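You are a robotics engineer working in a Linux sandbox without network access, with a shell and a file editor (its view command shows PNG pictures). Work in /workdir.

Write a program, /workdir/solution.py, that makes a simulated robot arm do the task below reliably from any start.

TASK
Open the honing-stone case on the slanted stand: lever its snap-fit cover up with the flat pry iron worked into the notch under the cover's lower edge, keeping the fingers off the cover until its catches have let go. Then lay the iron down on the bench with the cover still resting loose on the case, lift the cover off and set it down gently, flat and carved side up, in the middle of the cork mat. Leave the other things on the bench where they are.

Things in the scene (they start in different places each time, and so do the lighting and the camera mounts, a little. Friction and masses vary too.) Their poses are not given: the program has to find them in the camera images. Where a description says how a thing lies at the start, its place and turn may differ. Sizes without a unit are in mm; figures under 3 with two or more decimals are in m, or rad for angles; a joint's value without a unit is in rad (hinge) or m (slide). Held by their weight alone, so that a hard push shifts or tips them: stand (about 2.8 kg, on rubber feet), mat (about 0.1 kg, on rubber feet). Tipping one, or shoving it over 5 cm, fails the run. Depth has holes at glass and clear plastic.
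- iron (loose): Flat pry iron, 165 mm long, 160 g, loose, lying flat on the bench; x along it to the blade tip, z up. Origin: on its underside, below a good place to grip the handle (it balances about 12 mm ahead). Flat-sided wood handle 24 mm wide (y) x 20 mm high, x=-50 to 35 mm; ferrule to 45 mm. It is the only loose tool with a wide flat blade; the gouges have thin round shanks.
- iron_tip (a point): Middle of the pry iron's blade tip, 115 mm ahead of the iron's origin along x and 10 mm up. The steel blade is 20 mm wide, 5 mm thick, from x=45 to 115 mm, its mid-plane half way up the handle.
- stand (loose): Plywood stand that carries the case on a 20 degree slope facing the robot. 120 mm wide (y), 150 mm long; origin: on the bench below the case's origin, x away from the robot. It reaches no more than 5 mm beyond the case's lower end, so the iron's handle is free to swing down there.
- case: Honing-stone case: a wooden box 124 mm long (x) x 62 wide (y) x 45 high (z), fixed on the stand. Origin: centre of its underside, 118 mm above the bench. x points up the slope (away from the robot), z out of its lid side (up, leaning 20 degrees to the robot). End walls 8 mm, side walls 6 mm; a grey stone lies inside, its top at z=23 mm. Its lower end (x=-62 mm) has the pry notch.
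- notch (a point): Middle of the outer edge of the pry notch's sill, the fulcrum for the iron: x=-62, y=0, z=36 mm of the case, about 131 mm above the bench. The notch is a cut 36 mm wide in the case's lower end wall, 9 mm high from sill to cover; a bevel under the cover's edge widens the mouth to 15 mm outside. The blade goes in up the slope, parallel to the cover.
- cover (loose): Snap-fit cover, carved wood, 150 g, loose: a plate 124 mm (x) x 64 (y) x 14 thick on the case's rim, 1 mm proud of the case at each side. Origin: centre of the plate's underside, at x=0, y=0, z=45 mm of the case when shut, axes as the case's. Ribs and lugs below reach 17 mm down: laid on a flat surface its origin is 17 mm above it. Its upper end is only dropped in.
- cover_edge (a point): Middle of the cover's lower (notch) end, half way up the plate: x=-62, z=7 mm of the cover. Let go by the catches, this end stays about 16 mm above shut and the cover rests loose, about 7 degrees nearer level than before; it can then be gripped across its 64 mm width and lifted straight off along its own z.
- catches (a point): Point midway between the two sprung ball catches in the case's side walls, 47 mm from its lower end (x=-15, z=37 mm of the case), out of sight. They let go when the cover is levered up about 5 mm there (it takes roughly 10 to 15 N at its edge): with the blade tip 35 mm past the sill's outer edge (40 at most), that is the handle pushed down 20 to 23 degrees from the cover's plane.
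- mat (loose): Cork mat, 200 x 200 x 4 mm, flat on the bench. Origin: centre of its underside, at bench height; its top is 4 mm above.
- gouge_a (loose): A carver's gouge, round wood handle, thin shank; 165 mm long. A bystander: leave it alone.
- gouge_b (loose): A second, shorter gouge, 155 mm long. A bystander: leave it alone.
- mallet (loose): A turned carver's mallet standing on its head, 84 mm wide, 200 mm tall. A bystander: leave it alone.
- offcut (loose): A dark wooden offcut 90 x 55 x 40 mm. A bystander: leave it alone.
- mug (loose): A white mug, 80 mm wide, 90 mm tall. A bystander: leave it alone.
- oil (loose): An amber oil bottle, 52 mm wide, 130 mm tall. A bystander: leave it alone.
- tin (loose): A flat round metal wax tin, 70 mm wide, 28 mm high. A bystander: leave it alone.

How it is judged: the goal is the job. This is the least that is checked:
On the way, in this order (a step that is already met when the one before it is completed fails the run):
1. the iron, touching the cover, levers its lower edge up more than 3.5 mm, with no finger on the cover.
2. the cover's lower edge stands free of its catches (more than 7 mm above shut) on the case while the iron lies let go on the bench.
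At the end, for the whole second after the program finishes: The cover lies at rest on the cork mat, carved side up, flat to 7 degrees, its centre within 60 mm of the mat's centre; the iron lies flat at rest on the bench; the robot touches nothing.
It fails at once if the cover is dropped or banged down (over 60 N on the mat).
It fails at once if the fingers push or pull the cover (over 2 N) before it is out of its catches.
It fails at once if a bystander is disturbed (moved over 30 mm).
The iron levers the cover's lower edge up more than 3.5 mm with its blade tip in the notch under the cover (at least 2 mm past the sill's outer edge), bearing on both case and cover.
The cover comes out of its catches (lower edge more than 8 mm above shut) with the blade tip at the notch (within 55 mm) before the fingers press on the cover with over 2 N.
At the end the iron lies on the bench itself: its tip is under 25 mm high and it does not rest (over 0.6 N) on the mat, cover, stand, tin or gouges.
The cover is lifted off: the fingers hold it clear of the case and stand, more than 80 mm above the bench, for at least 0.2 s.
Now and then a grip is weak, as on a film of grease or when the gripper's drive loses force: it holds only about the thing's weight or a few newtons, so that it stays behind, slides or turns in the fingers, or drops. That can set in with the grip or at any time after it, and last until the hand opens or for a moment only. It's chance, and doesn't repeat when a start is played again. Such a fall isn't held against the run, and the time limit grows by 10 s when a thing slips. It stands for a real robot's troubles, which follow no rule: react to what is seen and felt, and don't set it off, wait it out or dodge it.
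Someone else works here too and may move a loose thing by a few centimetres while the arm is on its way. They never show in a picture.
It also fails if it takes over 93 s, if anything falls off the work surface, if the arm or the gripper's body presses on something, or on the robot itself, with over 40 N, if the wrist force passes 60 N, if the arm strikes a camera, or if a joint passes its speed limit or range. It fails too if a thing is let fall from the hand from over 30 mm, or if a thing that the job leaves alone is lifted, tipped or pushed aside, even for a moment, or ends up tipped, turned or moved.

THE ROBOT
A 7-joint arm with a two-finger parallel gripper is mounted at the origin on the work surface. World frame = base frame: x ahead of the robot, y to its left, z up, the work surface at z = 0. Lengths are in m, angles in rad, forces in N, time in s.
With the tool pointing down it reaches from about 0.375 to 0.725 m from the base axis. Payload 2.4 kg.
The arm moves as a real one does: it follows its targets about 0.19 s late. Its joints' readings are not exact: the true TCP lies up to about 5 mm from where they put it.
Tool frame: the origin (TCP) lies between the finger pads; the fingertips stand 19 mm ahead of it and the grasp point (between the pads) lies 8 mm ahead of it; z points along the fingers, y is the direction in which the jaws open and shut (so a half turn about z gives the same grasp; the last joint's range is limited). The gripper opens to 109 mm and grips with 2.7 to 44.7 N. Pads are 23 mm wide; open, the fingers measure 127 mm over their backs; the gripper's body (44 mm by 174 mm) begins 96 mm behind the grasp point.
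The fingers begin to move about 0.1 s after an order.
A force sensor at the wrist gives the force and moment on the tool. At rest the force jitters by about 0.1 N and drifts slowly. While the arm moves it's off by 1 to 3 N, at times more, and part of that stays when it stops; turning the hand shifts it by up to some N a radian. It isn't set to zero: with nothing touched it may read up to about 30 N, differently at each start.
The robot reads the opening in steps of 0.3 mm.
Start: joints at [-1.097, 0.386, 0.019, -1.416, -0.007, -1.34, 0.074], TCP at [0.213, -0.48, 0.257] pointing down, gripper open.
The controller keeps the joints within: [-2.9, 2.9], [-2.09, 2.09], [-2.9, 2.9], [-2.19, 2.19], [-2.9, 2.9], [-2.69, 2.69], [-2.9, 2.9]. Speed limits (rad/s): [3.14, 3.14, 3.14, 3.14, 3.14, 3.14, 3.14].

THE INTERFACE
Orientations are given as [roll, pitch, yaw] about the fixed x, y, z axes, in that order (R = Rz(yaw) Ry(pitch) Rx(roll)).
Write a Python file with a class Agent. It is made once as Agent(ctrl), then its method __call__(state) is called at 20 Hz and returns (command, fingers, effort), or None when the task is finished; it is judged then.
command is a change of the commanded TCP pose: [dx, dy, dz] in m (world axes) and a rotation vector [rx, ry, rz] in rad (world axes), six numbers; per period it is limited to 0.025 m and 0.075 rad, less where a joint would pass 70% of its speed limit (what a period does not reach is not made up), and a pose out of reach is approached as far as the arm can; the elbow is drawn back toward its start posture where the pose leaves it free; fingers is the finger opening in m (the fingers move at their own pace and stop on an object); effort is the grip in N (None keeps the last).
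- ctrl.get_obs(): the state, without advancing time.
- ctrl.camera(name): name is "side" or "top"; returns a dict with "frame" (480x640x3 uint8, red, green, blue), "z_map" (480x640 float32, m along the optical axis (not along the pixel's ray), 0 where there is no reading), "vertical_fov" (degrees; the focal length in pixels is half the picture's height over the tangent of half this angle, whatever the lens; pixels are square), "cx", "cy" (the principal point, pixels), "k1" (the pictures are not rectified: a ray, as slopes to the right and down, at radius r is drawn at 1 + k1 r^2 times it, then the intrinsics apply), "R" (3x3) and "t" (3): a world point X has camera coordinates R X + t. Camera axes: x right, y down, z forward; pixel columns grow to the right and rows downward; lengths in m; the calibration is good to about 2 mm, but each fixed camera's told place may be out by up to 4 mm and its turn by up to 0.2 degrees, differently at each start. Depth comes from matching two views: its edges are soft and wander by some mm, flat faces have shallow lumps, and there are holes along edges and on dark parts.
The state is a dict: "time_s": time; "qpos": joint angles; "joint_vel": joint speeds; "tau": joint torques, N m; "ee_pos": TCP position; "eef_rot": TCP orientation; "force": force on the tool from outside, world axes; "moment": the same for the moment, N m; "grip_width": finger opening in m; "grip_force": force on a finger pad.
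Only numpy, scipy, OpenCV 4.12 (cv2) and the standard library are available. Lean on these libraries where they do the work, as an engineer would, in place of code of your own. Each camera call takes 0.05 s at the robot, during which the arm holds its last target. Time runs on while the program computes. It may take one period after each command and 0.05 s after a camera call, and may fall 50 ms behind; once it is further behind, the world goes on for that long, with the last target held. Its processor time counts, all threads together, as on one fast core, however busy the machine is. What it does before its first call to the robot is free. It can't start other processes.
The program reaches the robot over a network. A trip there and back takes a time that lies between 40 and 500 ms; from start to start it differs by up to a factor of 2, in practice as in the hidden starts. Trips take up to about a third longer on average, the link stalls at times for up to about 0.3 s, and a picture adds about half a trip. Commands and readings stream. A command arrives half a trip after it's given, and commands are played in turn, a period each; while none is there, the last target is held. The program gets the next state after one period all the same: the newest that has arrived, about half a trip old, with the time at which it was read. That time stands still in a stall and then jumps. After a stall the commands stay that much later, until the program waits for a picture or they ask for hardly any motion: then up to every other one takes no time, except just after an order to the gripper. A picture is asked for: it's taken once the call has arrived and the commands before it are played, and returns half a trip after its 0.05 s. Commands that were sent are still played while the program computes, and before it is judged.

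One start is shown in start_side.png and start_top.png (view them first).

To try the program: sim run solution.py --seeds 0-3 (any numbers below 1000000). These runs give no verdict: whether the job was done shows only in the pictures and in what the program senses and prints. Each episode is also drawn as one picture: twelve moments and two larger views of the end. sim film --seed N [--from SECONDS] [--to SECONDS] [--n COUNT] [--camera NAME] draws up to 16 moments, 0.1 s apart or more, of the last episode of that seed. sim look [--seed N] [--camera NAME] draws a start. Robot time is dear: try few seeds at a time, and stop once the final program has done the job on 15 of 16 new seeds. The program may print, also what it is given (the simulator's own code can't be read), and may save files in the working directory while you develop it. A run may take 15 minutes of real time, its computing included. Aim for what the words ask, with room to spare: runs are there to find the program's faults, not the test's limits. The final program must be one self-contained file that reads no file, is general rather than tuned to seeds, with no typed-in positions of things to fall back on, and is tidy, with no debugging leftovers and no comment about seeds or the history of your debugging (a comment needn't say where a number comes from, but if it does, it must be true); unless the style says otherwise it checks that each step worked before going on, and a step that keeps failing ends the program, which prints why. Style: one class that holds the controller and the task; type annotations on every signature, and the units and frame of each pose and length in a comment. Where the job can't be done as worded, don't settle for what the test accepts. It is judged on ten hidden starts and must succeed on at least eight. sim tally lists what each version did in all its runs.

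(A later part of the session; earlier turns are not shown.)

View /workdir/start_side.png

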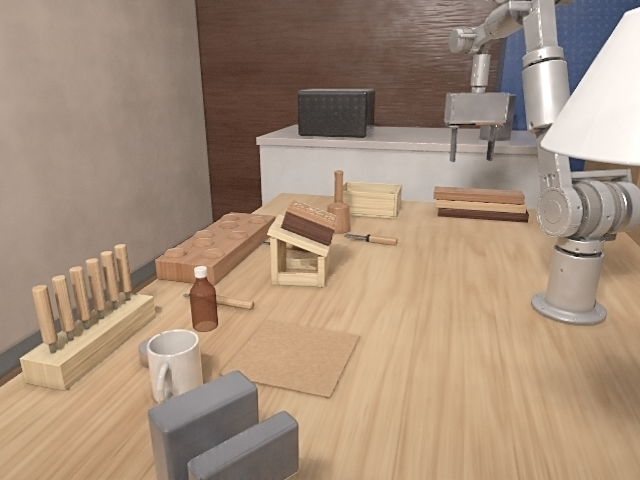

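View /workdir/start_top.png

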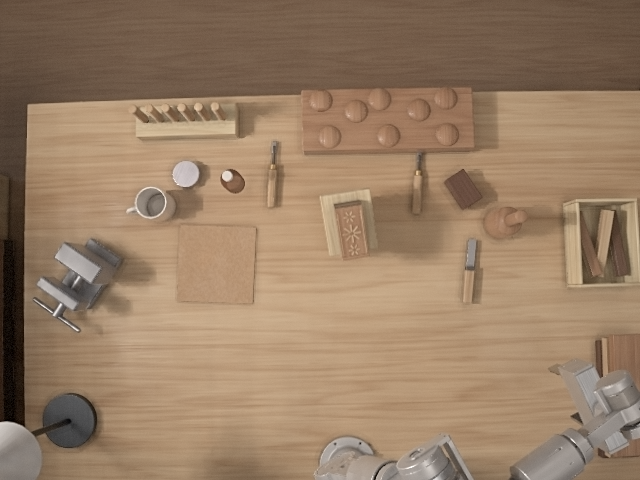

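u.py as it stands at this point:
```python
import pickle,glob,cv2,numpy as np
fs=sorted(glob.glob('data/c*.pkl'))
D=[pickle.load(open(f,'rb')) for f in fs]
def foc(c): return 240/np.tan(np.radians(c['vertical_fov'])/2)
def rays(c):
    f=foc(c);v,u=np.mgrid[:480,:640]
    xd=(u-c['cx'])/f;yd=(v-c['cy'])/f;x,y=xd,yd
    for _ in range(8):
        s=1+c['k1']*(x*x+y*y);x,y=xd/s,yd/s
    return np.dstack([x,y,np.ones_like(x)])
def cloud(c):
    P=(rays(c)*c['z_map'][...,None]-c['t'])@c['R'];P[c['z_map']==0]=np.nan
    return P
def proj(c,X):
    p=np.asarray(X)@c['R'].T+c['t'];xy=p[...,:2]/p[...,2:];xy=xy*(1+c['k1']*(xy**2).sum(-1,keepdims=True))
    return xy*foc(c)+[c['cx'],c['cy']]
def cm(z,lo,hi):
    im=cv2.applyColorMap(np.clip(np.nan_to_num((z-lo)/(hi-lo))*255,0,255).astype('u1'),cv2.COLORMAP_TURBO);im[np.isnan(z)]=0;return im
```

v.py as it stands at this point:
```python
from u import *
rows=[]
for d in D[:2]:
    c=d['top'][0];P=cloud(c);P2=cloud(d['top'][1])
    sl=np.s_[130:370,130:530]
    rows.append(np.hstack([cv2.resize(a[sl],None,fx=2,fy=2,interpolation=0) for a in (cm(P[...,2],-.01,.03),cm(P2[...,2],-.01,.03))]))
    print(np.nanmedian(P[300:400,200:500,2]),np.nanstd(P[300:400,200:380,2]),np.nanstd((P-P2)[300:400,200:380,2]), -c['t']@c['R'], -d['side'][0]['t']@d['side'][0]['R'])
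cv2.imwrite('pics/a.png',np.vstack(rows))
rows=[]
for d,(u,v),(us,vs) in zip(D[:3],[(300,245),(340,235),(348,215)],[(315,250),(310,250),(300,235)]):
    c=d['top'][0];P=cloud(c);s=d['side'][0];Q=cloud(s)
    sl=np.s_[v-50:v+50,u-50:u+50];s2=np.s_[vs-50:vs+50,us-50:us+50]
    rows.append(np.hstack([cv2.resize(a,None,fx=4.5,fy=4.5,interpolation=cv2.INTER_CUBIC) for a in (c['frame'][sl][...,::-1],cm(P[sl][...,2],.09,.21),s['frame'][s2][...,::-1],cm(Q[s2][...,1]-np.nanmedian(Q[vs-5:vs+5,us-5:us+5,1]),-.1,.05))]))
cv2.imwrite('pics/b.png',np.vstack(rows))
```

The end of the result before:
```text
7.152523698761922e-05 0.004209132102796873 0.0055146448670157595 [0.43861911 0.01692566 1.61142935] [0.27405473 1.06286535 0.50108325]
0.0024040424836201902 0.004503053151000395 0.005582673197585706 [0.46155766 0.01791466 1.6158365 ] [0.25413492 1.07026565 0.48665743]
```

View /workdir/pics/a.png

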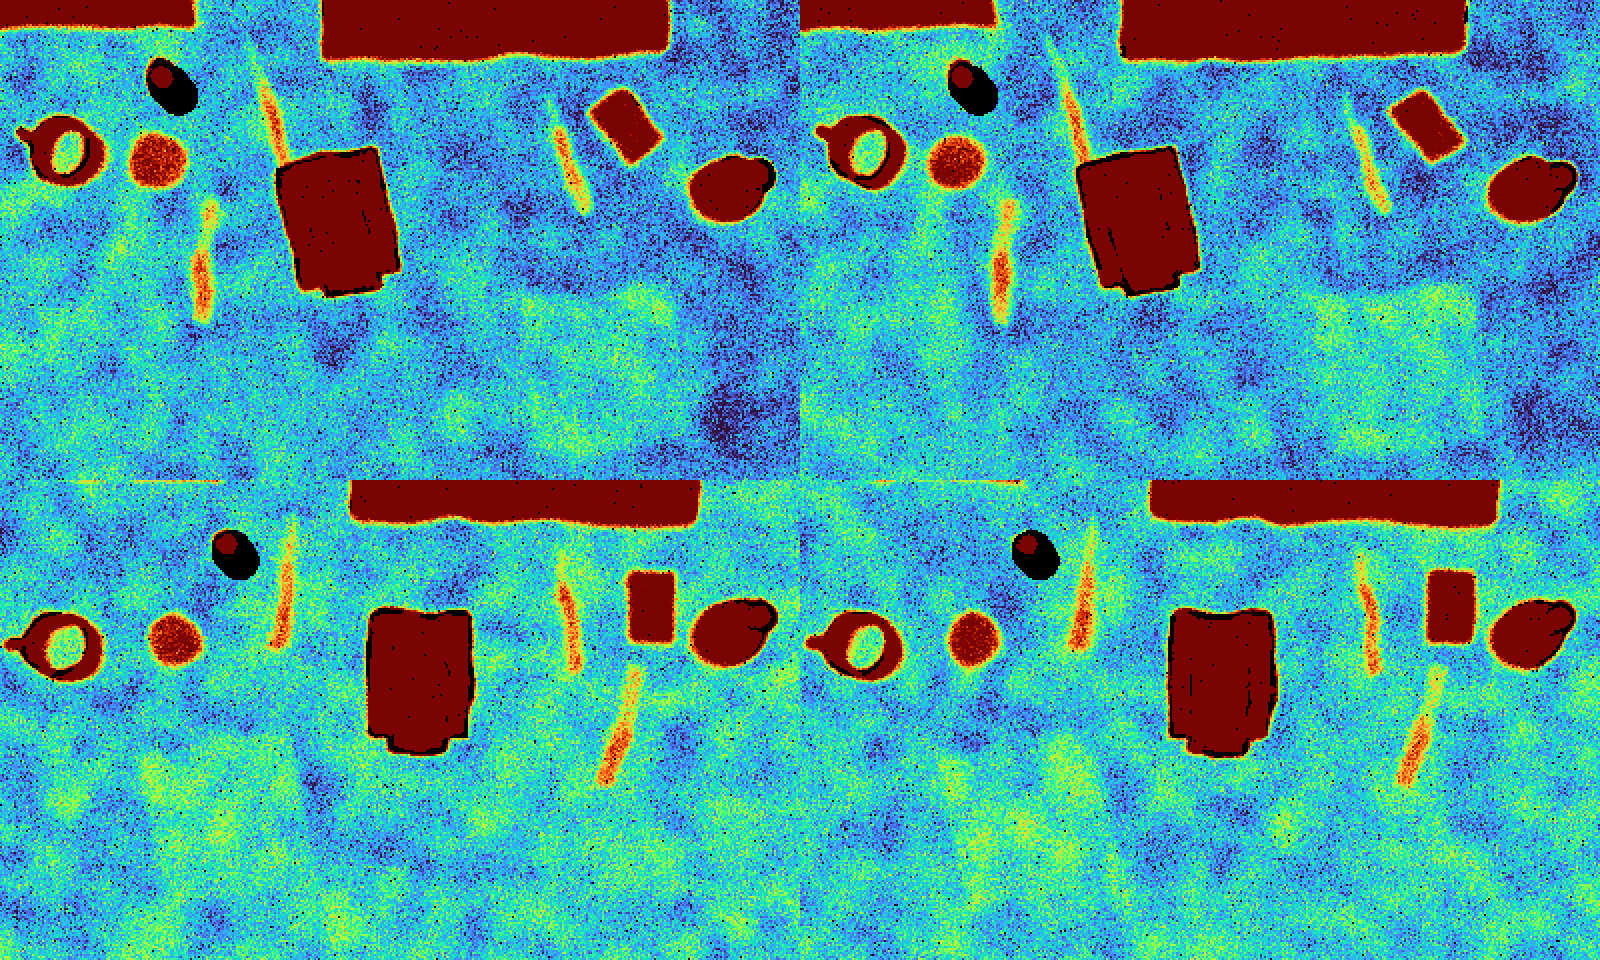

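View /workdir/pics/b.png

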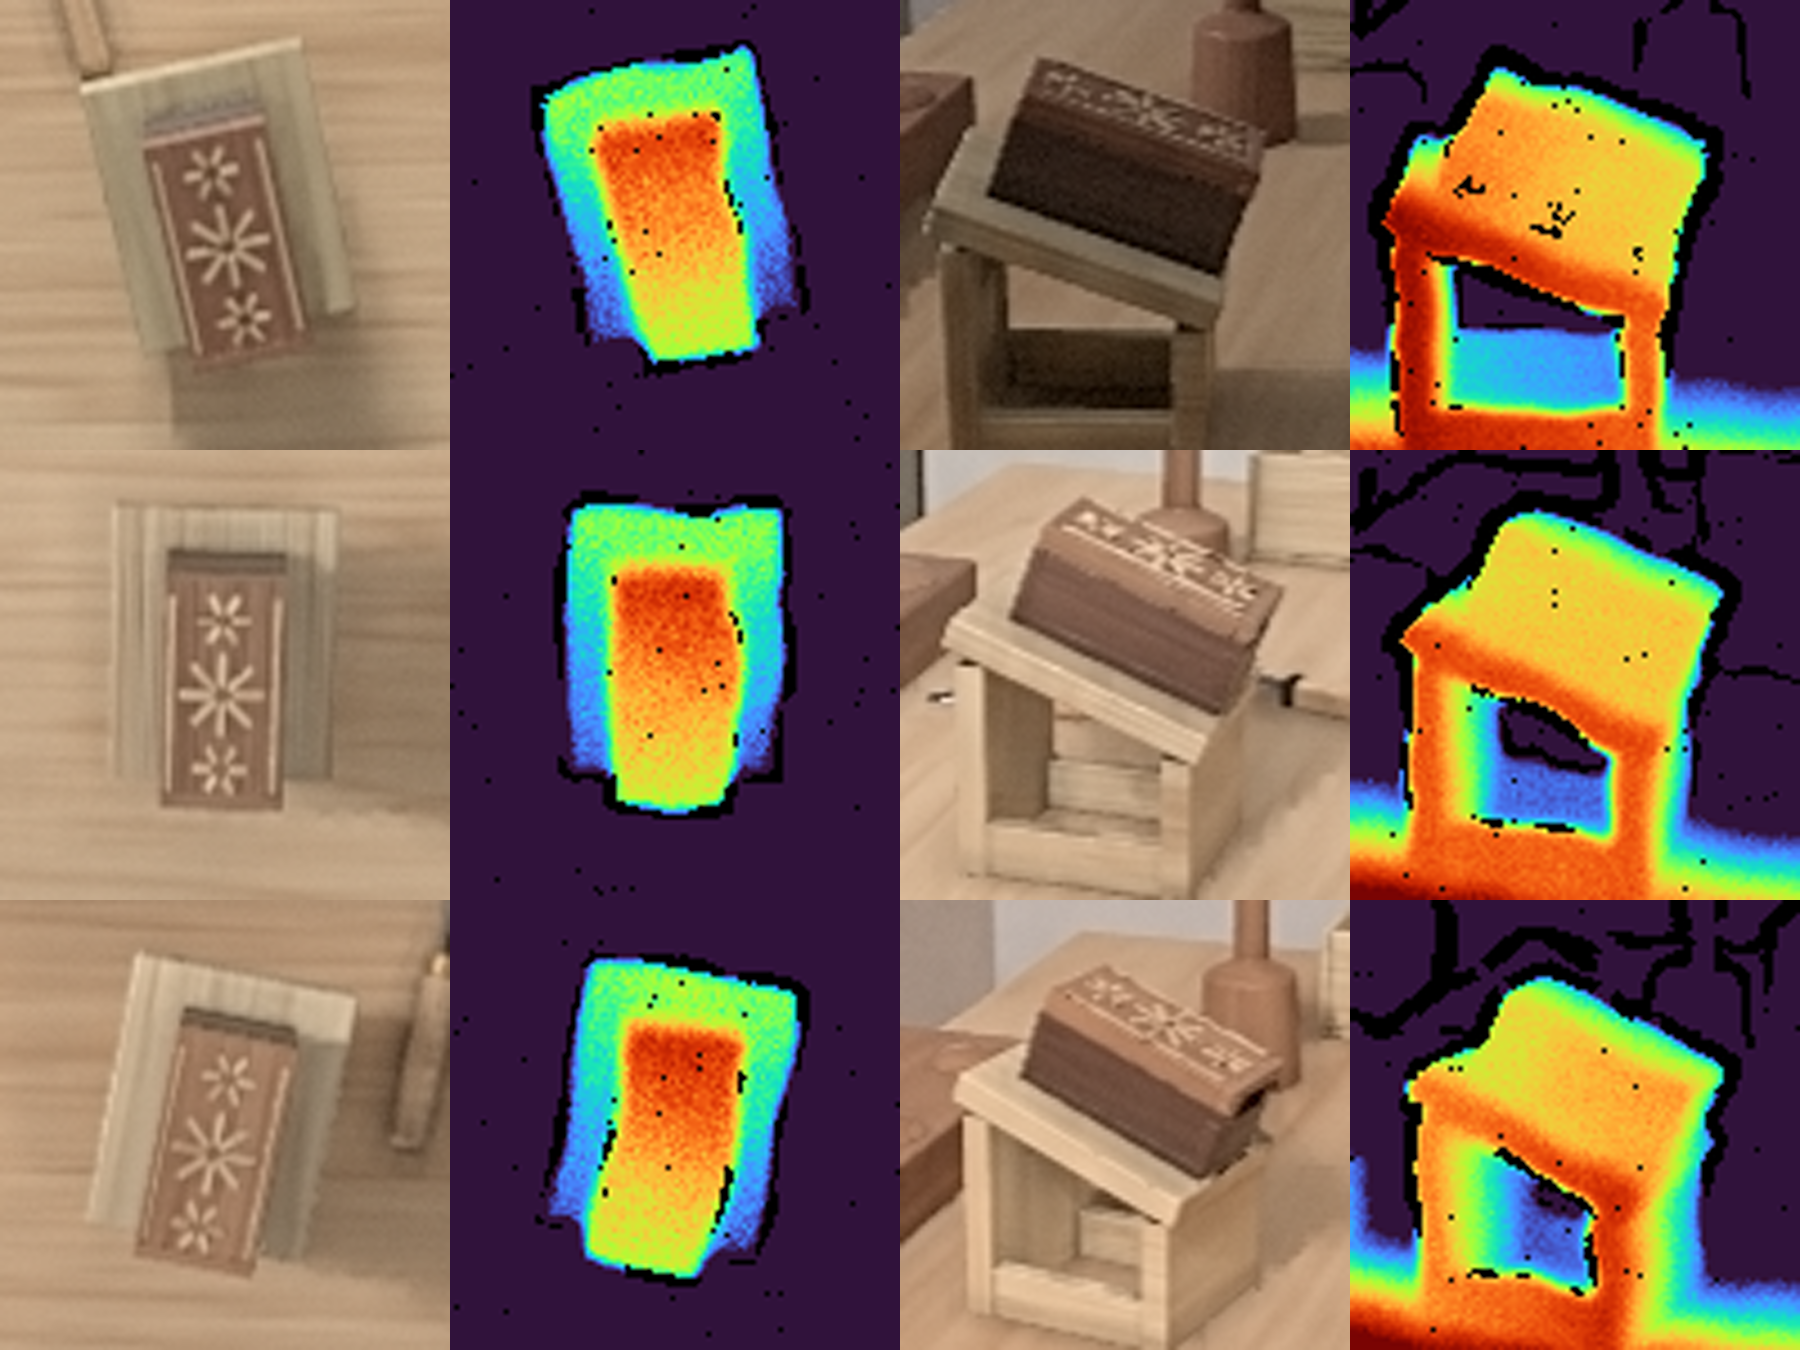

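```bash
cd /workdir; cat > exp1.py <<'E'
import numpy as np, pickle
from scipy.spatial.transform import Rotation as Ro
def Rt(yaw,tilt,roll=0): return Ro.from_euler('z',yaw)*Ro.from_euler('y',-tilt)*Ro.from_euler('x',np.pi+roll)
class Agent:
    def __init__(s, ctrl):
        s.c=ctrl; s.g=None; s.log=[]; s.w=0.109; s.pics=[]
    def __call__(s, st):
        s.st=st
        if s.g is None:
            s.p=st['ee_pos'].copy(); s.R=Ro.from_euler('xyz',st['eef_rot']); s.g=s.run()
        try: p,R=next(s.g)
        except StopIteration:
            pickle.dump((s.log,s.pics),open('/workdir/data/exp1.pkl','wb')); return None
        cmd=np.r_[p-s.p,(R*s.R.inv()).as_rotvec()]; s.p=p.copy(); s.R=R
        s.log.append((st,p.copy(),R.as_rotvec(),s.tag))
        return cmd,s.w,40.
    def move(s,p,R,v=0.25,w=0.7,hold=14):
        p=np.array(p,float);p0,R0=s.p.copy(),s.R; rv=(R*R0.inv()).as_rotvec()
        n=int(max(np.linalg.norm(p-p0)/v,np.linalg.norm(rv)/w,.3)*1.5*20)
        for i in range(1,n+1):
            t=i/n;a=t*t*(3-2*t); yield p0+a*(p-p0),Ro.from_rotvec(a*rv)*R0
        for i in range(hold): yield s.p,s.R
    def pic(s): s.pics.append((s.st,s.c.camera('top'),s.c.camera('side')))
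    def run(s):
        s.tag='a'
        yield from s.move([.45,-.3,.25],Rt(-.4,0))
        yield from s.move([.45,-.3,.10],Rt(-.4,0)); s.pic()
        yield from s.move([.45,-.3,.10],Rt(-.4,-.3)); s.pic()
        yield from s.move([.45,-.2,.20],Rt(.4,0,.3))
        yield from s.move([.48,0,.12],Rt(0,0)); s.pic()
        yield from s.move([.48,0,.10],Rt(0,.35)); s.pic()
        yield from s.move([.48,0,.09],Rt(0,.7),w=.3); s.pic()
        s.w=0
        yield from s.move([.45,0,.032],Rt(0,0),hold=20)
        s.tag='touch'; f0=s.st['force'].copy()
        for i in range(120):
            yield s.p+[0,0,-.0002],s.R
            if s.st['force'][2]-f0[2]>5: break
        s.tag='hold'
        for i in range(20): yield s.p,s.R
        s.tag='up'
        for i in range(30): yield s.p+[0,0,.0002],s.R
        for i in range(10): yield s.p,s.R
E
sim run exp1.py --seeds 2
cat > v.py <<'E'
from u import *
from scipy.spatial.transform import Rotation as Ro
log,pics=pickle.load(open('data/exp1.pkl','rb'))
np.set_printoptions(precision=2,suppress=True,linewidth=200)
f0=log[0][0]['force'];m0=log[0][0]['moment']
for i,(s,p,r,t) in enumerate(log):
    if i%(7 if t=='a' else 3)==0: print(i,t,'%.2f'%s['time_s'],p*1e3,(s['ee_pos']-p)*1e3,np.degrees((Ro.from_euler('xyz',s['eef_rot'])*Ro.from_rotvec(r).inv()).as_rotvec()),s['force']-f0,s['moment']-m0,s['qpos'][[1,3,5]])
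cv2.imwrite('pics/a.png',np.vstack([np.hstack([p[k]['frame'][...,::-1] for p in pics[j:j+3]]) for j in (0,2) for k in (1,2)]))
E
python3 v.py
```

View /workdir/pics/a.png

```text
seed 2: ran (24.87 s)
  peaks (forces smoothed over 0.04 s; joint_speed as a share of its limit): {'wrist_N': 12.56, 'joint_speed': 0.7}
seed 2 drawn, picture: /workdir/pics/film_7_2.png
1 run
0 a 0.00 [ 215.   -478.35  254.9 ] [-0.57 -0.43  0.01] [ 0.   0.  -0.1] [0. 0. 0.] [0. 0. 0.] [ 0.39 -1.42 -1.34]
7 a 0.32 [ 245.73 -455.03  254.26] [-31.53 -23.7    0.7 ] [ 0.03  0.07 -5.68] [-0.06 -0.17 -0.42] [-0.   -0.    0.01] [ 0.39 -1.42 -1.34]
14 a 0.68 [ 307.15 -408.41  252.98] [-71.5  -54.7    3.86] [ -0.18   0.04 -12.93] [-0.22  0.38 -0.77] [ 0.01  0.01 -0.  ] [ 0.37 -1.44 -1.33]
21 a 1.02 [ 376.65 -355.67  251.53] [-86.28 -66.29   4.42] [ -0.17  -0.03 -15.69] [ 0.31 -0.43  0.91] [0.04 0.03 0.  ] [ 0.35 -1.47 -1.32]
28 a 1.37 [ 431.61 -313.96  250.38] [-73.18 -55.05   4.68] [ -0.22  -0.11 -13.15] [-0.6  -0.96 -2.04] [ 0.1   0.06 -0.01] [ 0.34 -1.48 -1.32]
35 a 1.73 [ 450. -300.  250.] [-29.74 -21.08   4.09] [-0.28 -0.18 -4.98] [ 0.43 -0.89 -1.17] [ 0.14  0.06 -0.03] [ 0.37 -1.45 -1.33]
42 a 2.08 [ 450. -300.  250.] [-2.5  -1.65  2.63] [-0.26 -0.14 -0.18] [ 0.38  0.09 -0.71] [ 0.15  0.07 -0.01] [ 0.39 -1.42 -1.34]
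49 a 2.42 [ 450.   -300.    248.66] [-1.18 -1.14  3.92] [-0.29 -0.11  0.03] [-0.21  0.23  0.14] [ 0.12  0.09 -0.03] [ 0.39 -1.41 -1.34]
56 a 2.77 [ 450.   -300.    187.45] [-1.31 -0.81 64.67] [-0.24 -0.06  0.04] [ 0.12  0.45 -0.17] [ 0.12  0.09 -0.03] [ 0.4  -1.41 -1.34]
63 a 3.12 [ 450.   -300.    111.11] [-0.43 -1.23 98.6 ] [-0.27 -0.12  0.03] [0.41 0.43 0.3 ] [ 0.12  0.1  -0.02] [ 0.43 -1.49 -1.23]
70 a 3.48 [ 450. -300.  100.] [ 0.13 -1.08 29.66] [-0.22 -0.16  0.06] [-0.87  0.05 -0.52] [ 0.13  0.09 -0.03] [ 0.5  -1.61 -1.03]
77 a 3.83 [ 450. -300.  100.] [-0.56 -1.08  3.78] [-0.29 -0.16  0.04] [-0.12  0.13  0.41] [ 0.11  0.11 -0.03] [ 0.54 -1.64 -0.96]
84 a 4.59 [ 450. -300.  100.] [-1.55 -0.51  2.21] [-1.96 -4.15  0.05] [0.37 0.17 0.52] [ 0.12  0.11 -0.02] [ 0.54 -1.64 -0.96]
91 a 4.93 [ 450. -300.  100.] [-0.6  -2.11  2.  ] [ -4.56 -10.32  -0.05] [-0.15 -0.18 -0.31] [ 0.1   0.03 -0.03] [ 0.6  -1.53 -1.11]
98 a 5.30 [ 450. -300.  100.] [-0.56 -2.04  1.63] [-1.17 -2.37 -0.03] [ 0.06  0.31 -0.73] [ 0.06 -0.04 -0.03] [ 0.7  -1.37 -1.33]
105 a 5.65 [ 450. -300.  100.] [-0.58 -0.91  2.44] [-0.28 -0.26  0.08] [ 0.05  0.22 -0.37] [ 0.07 -0.05 -0.04] [ 0.72 -1.33 -1.38]
112 a 6.39 [ 450.   -292.59  107.41] [-0.88 -8.08 -4.87] [-1.47  1.12 -2.92] [ 0.11 -0.02 -0.41] [ 0.07 -0.04 -0.04] [ 0.72 -1.33 -1.39]
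119 a 6.75 [ 450.  -270.3  129.7] [ -1.39 -21.44 -17.58] [-3.63  3.31 -8.45] [ 1.29  0.32 -0.3 ] [ 0.06 -0.03 -0.03] [ 0.69 -1.35 -1.38]
126 a 7.09 [ 450.  -241.7  158.3] [ -1.12 -27.74 -23.4 ] [ -4.66   4.3  -11.12] [0.09 0.   0.07] [ 0.05  0.03 -0.05] [ 0.63 -1.4  -1.38]
133 a 7.45 [ 450.   -215.62  184.38] [ -0.88 -25.   -20.23] [-4.12  3.7  -9.82] [ 0.18 -0.68 -0.19] [ 0.03  0.11 -0.07] [ 0.55 -1.43 -1.39]
140 a 7.79 [ 450.   -200.89  199.11] [ -0.91 -15.52 -10.59] [-2.43  1.97 -5.66] [-0.61  0.57 -0.29] [ 0.    0.17 -0.07] [ 0.5  -1.45 -1.42]
147 a 8.15 [ 450. -200.  200.] [-1.64 -3.65  1.24] [-0.38 -0.05 -0.63] [ 0.12 -0.5   0.23] [-0.03  0.2  -0.07] [ 0.48 -1.45 -1.44]
154 a 8.50 [ 450. -200.  200.] [-2.06 -1.41  2.18] [-0.16 -0.17 -0.02] [ 0.38 -0.36 -0.35] [-0.03  0.2  -0.06] [ 0.48 -1.45 -1.44]
161 a 8.85 [ 452.9  -180.66  192.26] [ -4.17 -20.21  11.08] [1.45 0.01 2.15] [-0.15 -0.12 -0.05] [-0.03  0.22 -0.06] [ 0.48 -1.44 -1.44]
168 a 9.20 [ 463.27 -111.52  164.61] [ -9.29 -62.11  26.14] [4.95 0.81 6.73] [ 0.93  0.33 -1.78] [-0.03  0.21 -0.06] [ 0.45 -1.52 -1.35]
175 a 9.55 [474.65 -35.69 134.27] [ -8.72 -63.83  28.41] [5.64 0.99 7.24] [ 1.33 -0.26 -1.15] [ 0.04  0.2  -0.05] [ 0.4  -1.68 -1.14]
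182 a 9.90 [480.   0. 120.] [ -5.19 -33.07  18.43] [3.41 0.4  4.76] [-0.01 -0.64 -0.13] [ 0.13  0.2  -0.05] [ 0.39 -1.77 -1.  ]
189 a 10.24 [480.   0. 120.] [-0.57  2.11  5.73] [ 0.56 -0.31  0.84] [-0.42 -0.42  0.06] [ 0.21  0.17 -0.05] [ 0.4  -1.79 -0.94]
196 a 10.60 [480.   0. 120.] [-0.95 -0.35  2.85] [-0.15 -0.24  0.02] [-0.21 -0.08 -0.05] [ 0.14  0.18 -0.06] [ 0.41 -1.8  -0.93]
203 a 11.33 [480.   0. 111.] [ 0.7  -1.09  9.66] [-0.19  7.83 -0.02] [-0.34 -0.32 -0.43] [ 0.16  0.15 -0.04] [ 0.41 -1.81 -0.9 ]
210 a 11.68 [480.     0.   100.25] [-0.71 -2.87  9.34] [-0.19  8.67 -0.36] [-0.44 -0.26 -0.36] [ 0.15  0.29 -0.04] [ 0.34 -1.98 -0.62]
217 a 12.03 [480.   0. 100.] [-1.36 -0.6   1.76] [-0.24  0.7  -0.  ] [ 0.33  0.03 -0.11] [ 0.19  0.37 -0.02] [ 0.31 -2.12 -0.37]
224 a 12.38 [480.   0. 100.] [-0.96 -0.94  2.36] [-0.21 -0.15 -0.03] [ 0.18  0.12 -0.15] [ 0.15  0.36 -0.04] [ 0.31 -2.13 -0.35]
231 a 13.03 [480.     0.    99.18] [-1.14 -0.89  3.65] [-0.19  1.34 -0.04] [ 0.02  0.02 -0.41] [ 0.15  0.37 -0.04] [ 0.31 -2.13 -0.35]
238 a 13.38 [480.     0.    96.73] [-0.42 -0.97  5.43] [-0.16  4.13 -0.06] [ 0.33 -0.16 -0.25] [ 0.15  0.39 -0.04] [ 0.31 -2.16 -0.29]
245 a 13.74 [480.     0.    93.69] [-1.1  -0.55  5.31] [ 0.18  5.15 -0.06] [-0.17 -0.76 -0.8 ] [ 0.16  0.42 -0.04] [ 0.34 -2.19 -0.16]
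252 a 14.07 [480.    0.   91.1] [-2.89 -0.6   5.12] [-0.02  6.47  0.12] [0.42 0.01 0.36] [ 0.14  0.46 -0.04] [ 0.36 -2.19 -0.13]
259 a 14.43 [480.   0.  90.] [-12.29  -3.56  -7.2 ] [ 0.83  7.37 -0.62] [-0.41 -0.27 -0.4 ] [ 0.16  0.48 -0.03] [ 0.57 -2.19 -0.45]
266 a 14.79 [480.   0.  90.] [-7.22 -5.51 -5.65] [ 0.25  5.35 -0.66] [-0.79 -0.09  0.07] [ 0.15  0.48 -0.01] [ 0.94 -2.19 -0.92]
273 a 15.14 [480.   0.  90.] [-5.19 -3.69 -2.7 ] [ 0.45  4.8  -0.53] [-0.23  0.34  0.12] [ 0.15  0.49 -0.04] [ 0.97 -2.19 -0.96]
280 a 15.80 [475.86   0.    82.  ] [-3.54 -3.7   3.67] [ 0.61 -0.17 -0.82] [-0.54  0.76  0.53] [ 0.13  0.54 -0.04] [ 0.98 -2.19 -0.97]
287 a 16.15 [466.5   0.   63.9] [ 0.78 -0.83 11.46] [ 0.81 -5.78 -0.64] [-0.58 -0.53 -0.45] [ 0.14  0.43 -0.02] [ 1.   -2.1  -0.98]
294 a 16.50 [456.48   0.    44.53] [ 1.89 -1.51 13.74] [ 0.57 -6.81 -0.84] [ 0.59 -0.57 -0.27] [ 0.14  0.33 -0.04] [ 1.06 -1.95 -1.07]
301 a 16.79 [450.38   0.    32.74] [ 0.26 -1.09  9.69] [ 0.5  -4.19 -1.09] [-0.22 -0.55 -0.27] [ 0.13  0.22 -0.04] [ 1.07 -1.83 -1.13]
308 a 17.18 [450.   0.  32.] [-5.43 -4.69 -2.22] [ 0.    3.4  -1.27] [-0.98 -0.22 -0.29] [ 0.17  0.14 -0.05] [ 1.06 -1.73 -1.15]
315 a 17.55 [450.   0.  32.] [-5.26 -4.11 -3.07] [ 0.01  4.73 -0.97] [-0.01  0.24 -0.1 ] [ 0.16  0.13 -0.05] [ 0.99 -1.72 -1.1 ]
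322 a 17.89 [450.   0.  32.] [-5.1  -3.48 -2.75] [ 0.04  4.75 -0.82] [-0.12  0.11 -0.27] [ 0.15  0.13 -0.05] [ 0.93 -1.73 -1.03]
324 touch 18.00 [450.    0.   31.8] [-5.25 -3.49 -2.58] [ 0.04  4.76 -0.82] [ 0.07 -0.11 -0.04] [ 0.14  0.13 -0.05] [ 0.91 -1.74 -1.02]
327 touch 18.15 [450.    0.   31.2] [-5.35 -3.53 -2.  ] [ 0.04  4.77 -0.82] [-0.03 -0.02 -0.2 ] [ 0.15  0.13 -0.04] [ 0.88 -1.74 -1.  ]
330 touch 18.28 [450.    0.   30.6] [-5.38 -3.52 -1.42] [ 0.04  4.77 -0.81] [0.08 0.2  0.26] [ 0.15  0.12 -0.06] [ 0.87 -1.75 -0.98]
333 touch 18.44 [450.   0.  30.] [-5.42 -3.53 -1.21] [ 0.04  4.78 -0.81] [0.06 0.19 0.5 ] [ 0.15  0.14 -0.05] [ 0.84 -1.75 -0.96]
336 touch 18.59 [450.    0.   29.4] [-5.4  -3.53 -1.18] [ 0.03  4.78 -0.81] [-0.08  0.25 -0.1 ] [ 0.15  0.13 -0.05] [ 0.83 -1.76 -0.94]
339 touch 18.75 [450.    0.   28.8] [-5.4  -3.51 -1.22] [ 0.03  4.78 -0.81] [ 0.08  0.02 -0.11] [ 0.15  0.13 -0.05] [ 0.81 -1.76 -0.92]
342 touch 18.90 [450.    0.   28.2] [-5.39 -3.51 -1.2 ] [ 0.03  4.77 -0.81] [ 0.05  0.37 -0.13] [ 0.14  0.12 -0.04] [ 0.79 -1.77 -0.91]
345 touch 18.97 [450.    0.   27.6] [-5.4  -3.51 -0.86] [ 0.03  4.77 -0.81] [ 0.09  0.68 -0.11] [ 0.15  0.13 -0.05] [ 0.79 -1.77 -0.9 ]
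348 touch 19.20 [450.   0.  27.] [-5.35 -3.51 -1.18] [ 0.03  4.77 -0.8 ] [-0.3   0.29 -0.04] [ 0.15  0.13 -0.05] [ 0.76 -1.78 -0.88]
351 touch 19.35 [450.    0.   26.4] [-5.35 -3.51 -1.07] [ 0.03  4.77 -0.8 ] [-0.02  0.03 -0.03] [ 0.15  0.13 -0.05] [ 0.75 -1.78 -0.87]
354 touch 19.50 [450.    0.   25.8] [-5.36 -3.49 -1.02] [ 0.03  4.77 -0.8 ] [ 0.33  0.17 -0.3 ] [ 0.15  0.14 -0.04] [ 0.74 -1.79 -0.86]
357 touch 19.63 [450.    0.   25.2] [-5.36 -3.51 -0.9 ] [ 0.03  4.77 -0.8 ] [-0.   -0.    0.01] [ 0.14  0.12 -0.05] [ 0.73 -1.79 -0.85]
360 touch 19.80 [450.    0.   24.6] [-5.4  -3.46 -1.  ] [ 0.03  4.77 -0.8 ] [-0.07  0.1   0.16] [ 0.14  0.12 -0.05] [ 0.72 -1.8  -0.84]
363 touch 19.95 [450.   0.  24.] [-5.35 -3.48 -0.98] [ 0.03  4.77 -0.8 ] [ 0.41  0.16 -0.39] [ 0.15  0.13 -0.05] [ 0.71 -1.8  -0.83]
366 touch 20.10 [450.    0.   23.4] [-5.34 -3.49 -0.98] [ 0.03  4.76 -0.79] [-0.09  0.07 -0.49] [ 0.15  0.13 -0.05] [ 0.71 -1.81 -0.83]
369 touch 20.25 [450.    0.   22.8] [-5.29 -3.49 -0.68] [ 0.04  4.76 -0.76] [-0.25  0.26  2.75] [ 0.19  0.22 -0.05] [ 0.7  -1.81 -0.82]
372 hold 20.39 [450.    0.   22.6] [-5.36 -3.55 -0.57] [ 0.04  4.78 -0.77] [-0.33  0.32  5.91] [ 0.18  0.22 -0.05] [ 0.69 -1.82 -0.81]
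375 hold 20.54 [450.    0.   22.6] [-5.34 -3.56 -0.64] [ 0.06  4.79 -0.76] [-0.1   0.2   8.78] [ 0.21  0.27 -0.05] [ 0.68 -1.82 -0.81]
378 hold 20.70 [450.    0.   22.6] [-5.33 -3.6  -0.66] [ 0.03  4.79 -0.75] [-0.89  0.4  11.88] [ 0.21  0.42 -0.06] [ 0.68 -1.82 -0.8 ]
381 hold 20.85 [450.    0.   22.6] [-5.32 -3.61 -0.68] [-0.06  4.8  -0.58] [-1.    0.08 12.09] [ 0.2   0.42 -0.07] [ 0.67 -1.83 -0.8 ]
384 hold 21.00 [450.    0.   22.6] [-5.31 -3.59 -0.65] [-0.12  4.8  -0.5 ] [-0.94  0.17 12.33] [ 0.17  0.43 -0.07] [ 0.66 -1.83 -0.8 ]
387 hold 21.15 [450.    0.   22.6] [-5.32 -3.65 -0.66] [-0.12  4.8  -0.51] [-1.08 -0.   12.09] [ 0.15  0.43 -0.07] [ 0.66 -1.83 -0.79]
390 hold 21.30 [450.    0.   22.6] [-5.26 -3.68 -0.64] [-0.12  4.79 -0.5 ] [-1.27  0.26 12.24] [ 0.15  0.44 -0.06] [ 0.65 -1.84 -0.79]
393 up 21.44 [450.    0.   23.2] [-5.31 -3.71 -1.25] [-0.13  4.79 -0.51] [-1.06  0.02 12.05] [ 0.14  0.46 -0.07] [ 0.65 -1.84 -0.79]
396 up 21.59 [450.    0.   23.8] [-5.31 -3.72 -1.84] [-0.13  4.8  -0.51] [-1.15 -0.04 12.47] [ 0.14  0.46 -0.07] [ 0.64 -1.84 -0.78]
399 up 21.73 [450.    0.   24.4] [-5.28 -3.74 -2.43] [-0.13  4.79 -0.51] [-0.87  0.26 11.21] [ 0.15  0.42 -0.06] [ 0.64 -1.85 -0.78]
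402 up 21.90 [450.   0.  25.] [-5.26 -3.77 -2.97] [-0.1   4.79 -0.59] [-0.36 -0.49  8.16] [ 0.1   0.28 -0.06] [ 0.64 -1.85 -0.78]
405 up 22.04 [450.    0.   25.6] [-5.28 -3.79 -3.52] [ 0.04  4.77 -0.72] [-0.19 -0.49  5.33] [ 0.1   0.21 -0.05] [ 0.63 -1.85 -0.78]
408 up 22.20 [450.    0.   26.2] [-5.26 -3.81 -4.04] [ 0.02  4.75 -0.82] [-0.35 -0.35  3.74] [ 0.08  0.22 -0.04] [ 0.63 -1.85 -0.77]
411 up 22.33 [450.    0.   26.8] [-5.29 -3.79 -4.65] [ 0.01  4.74 -0.81] [-0.17 -0.7   2.21] [ 0.01  0.23 -0.03] [ 0.63 -1.86 -0.77]
414 up 22.49 [450.    0.   27.4] [-5.3  -3.17 -5.03] [ 0.05  4.75 -0.8 ] [-0.23 -0.23 -0.09] [ 0.17  0.13 -0.06] [ 0.62 -1.86 -0.77]
417 up 22.63 [450.   0.  28.] [-5.18 -3.   -4.99] [ 0.04  4.74 -0.76] [-0.18 -0.19 -0.14] [ 0.16  0.13 -0.05] [ 0.62 -1.86 -0.77]
420 up 22.80 [450.    0.   28.6] [-5.17 -3.27 -4.74] [ 0.03  4.73 -0.78] [-0.27 -0.44  0.04] [ 0.16  0.14 -0.06] [ 0.61 -1.86 -0.77]
423 up 22.95 [450.    0.   28.6] [-5.24 -3.35 -4.05] [ 0.04  4.75 -0.79] [ 0.21  0.18 -0.12] [ 0.15  0.14 -0.05] [ 0.61 -1.86 -0.77]
426 up 23.09 [450.    0.   28.6] [-5.26 -3.42 -3.43] [ 0.03  4.75 -0.79] [0.02 0.04 0.08] [ 0.14  0.13 -0.06] [ 0.61 -1.86 -0.77]
429 up 23.24 [450.    0.   28.6] [-5.26 -3.45 -2.96] [ 0.03  4.75 -0.79] [-0.27 -0.02  0.08] [ 0.15  0.12 -0.06] [ 0.6  -1.87 -0.77]
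```

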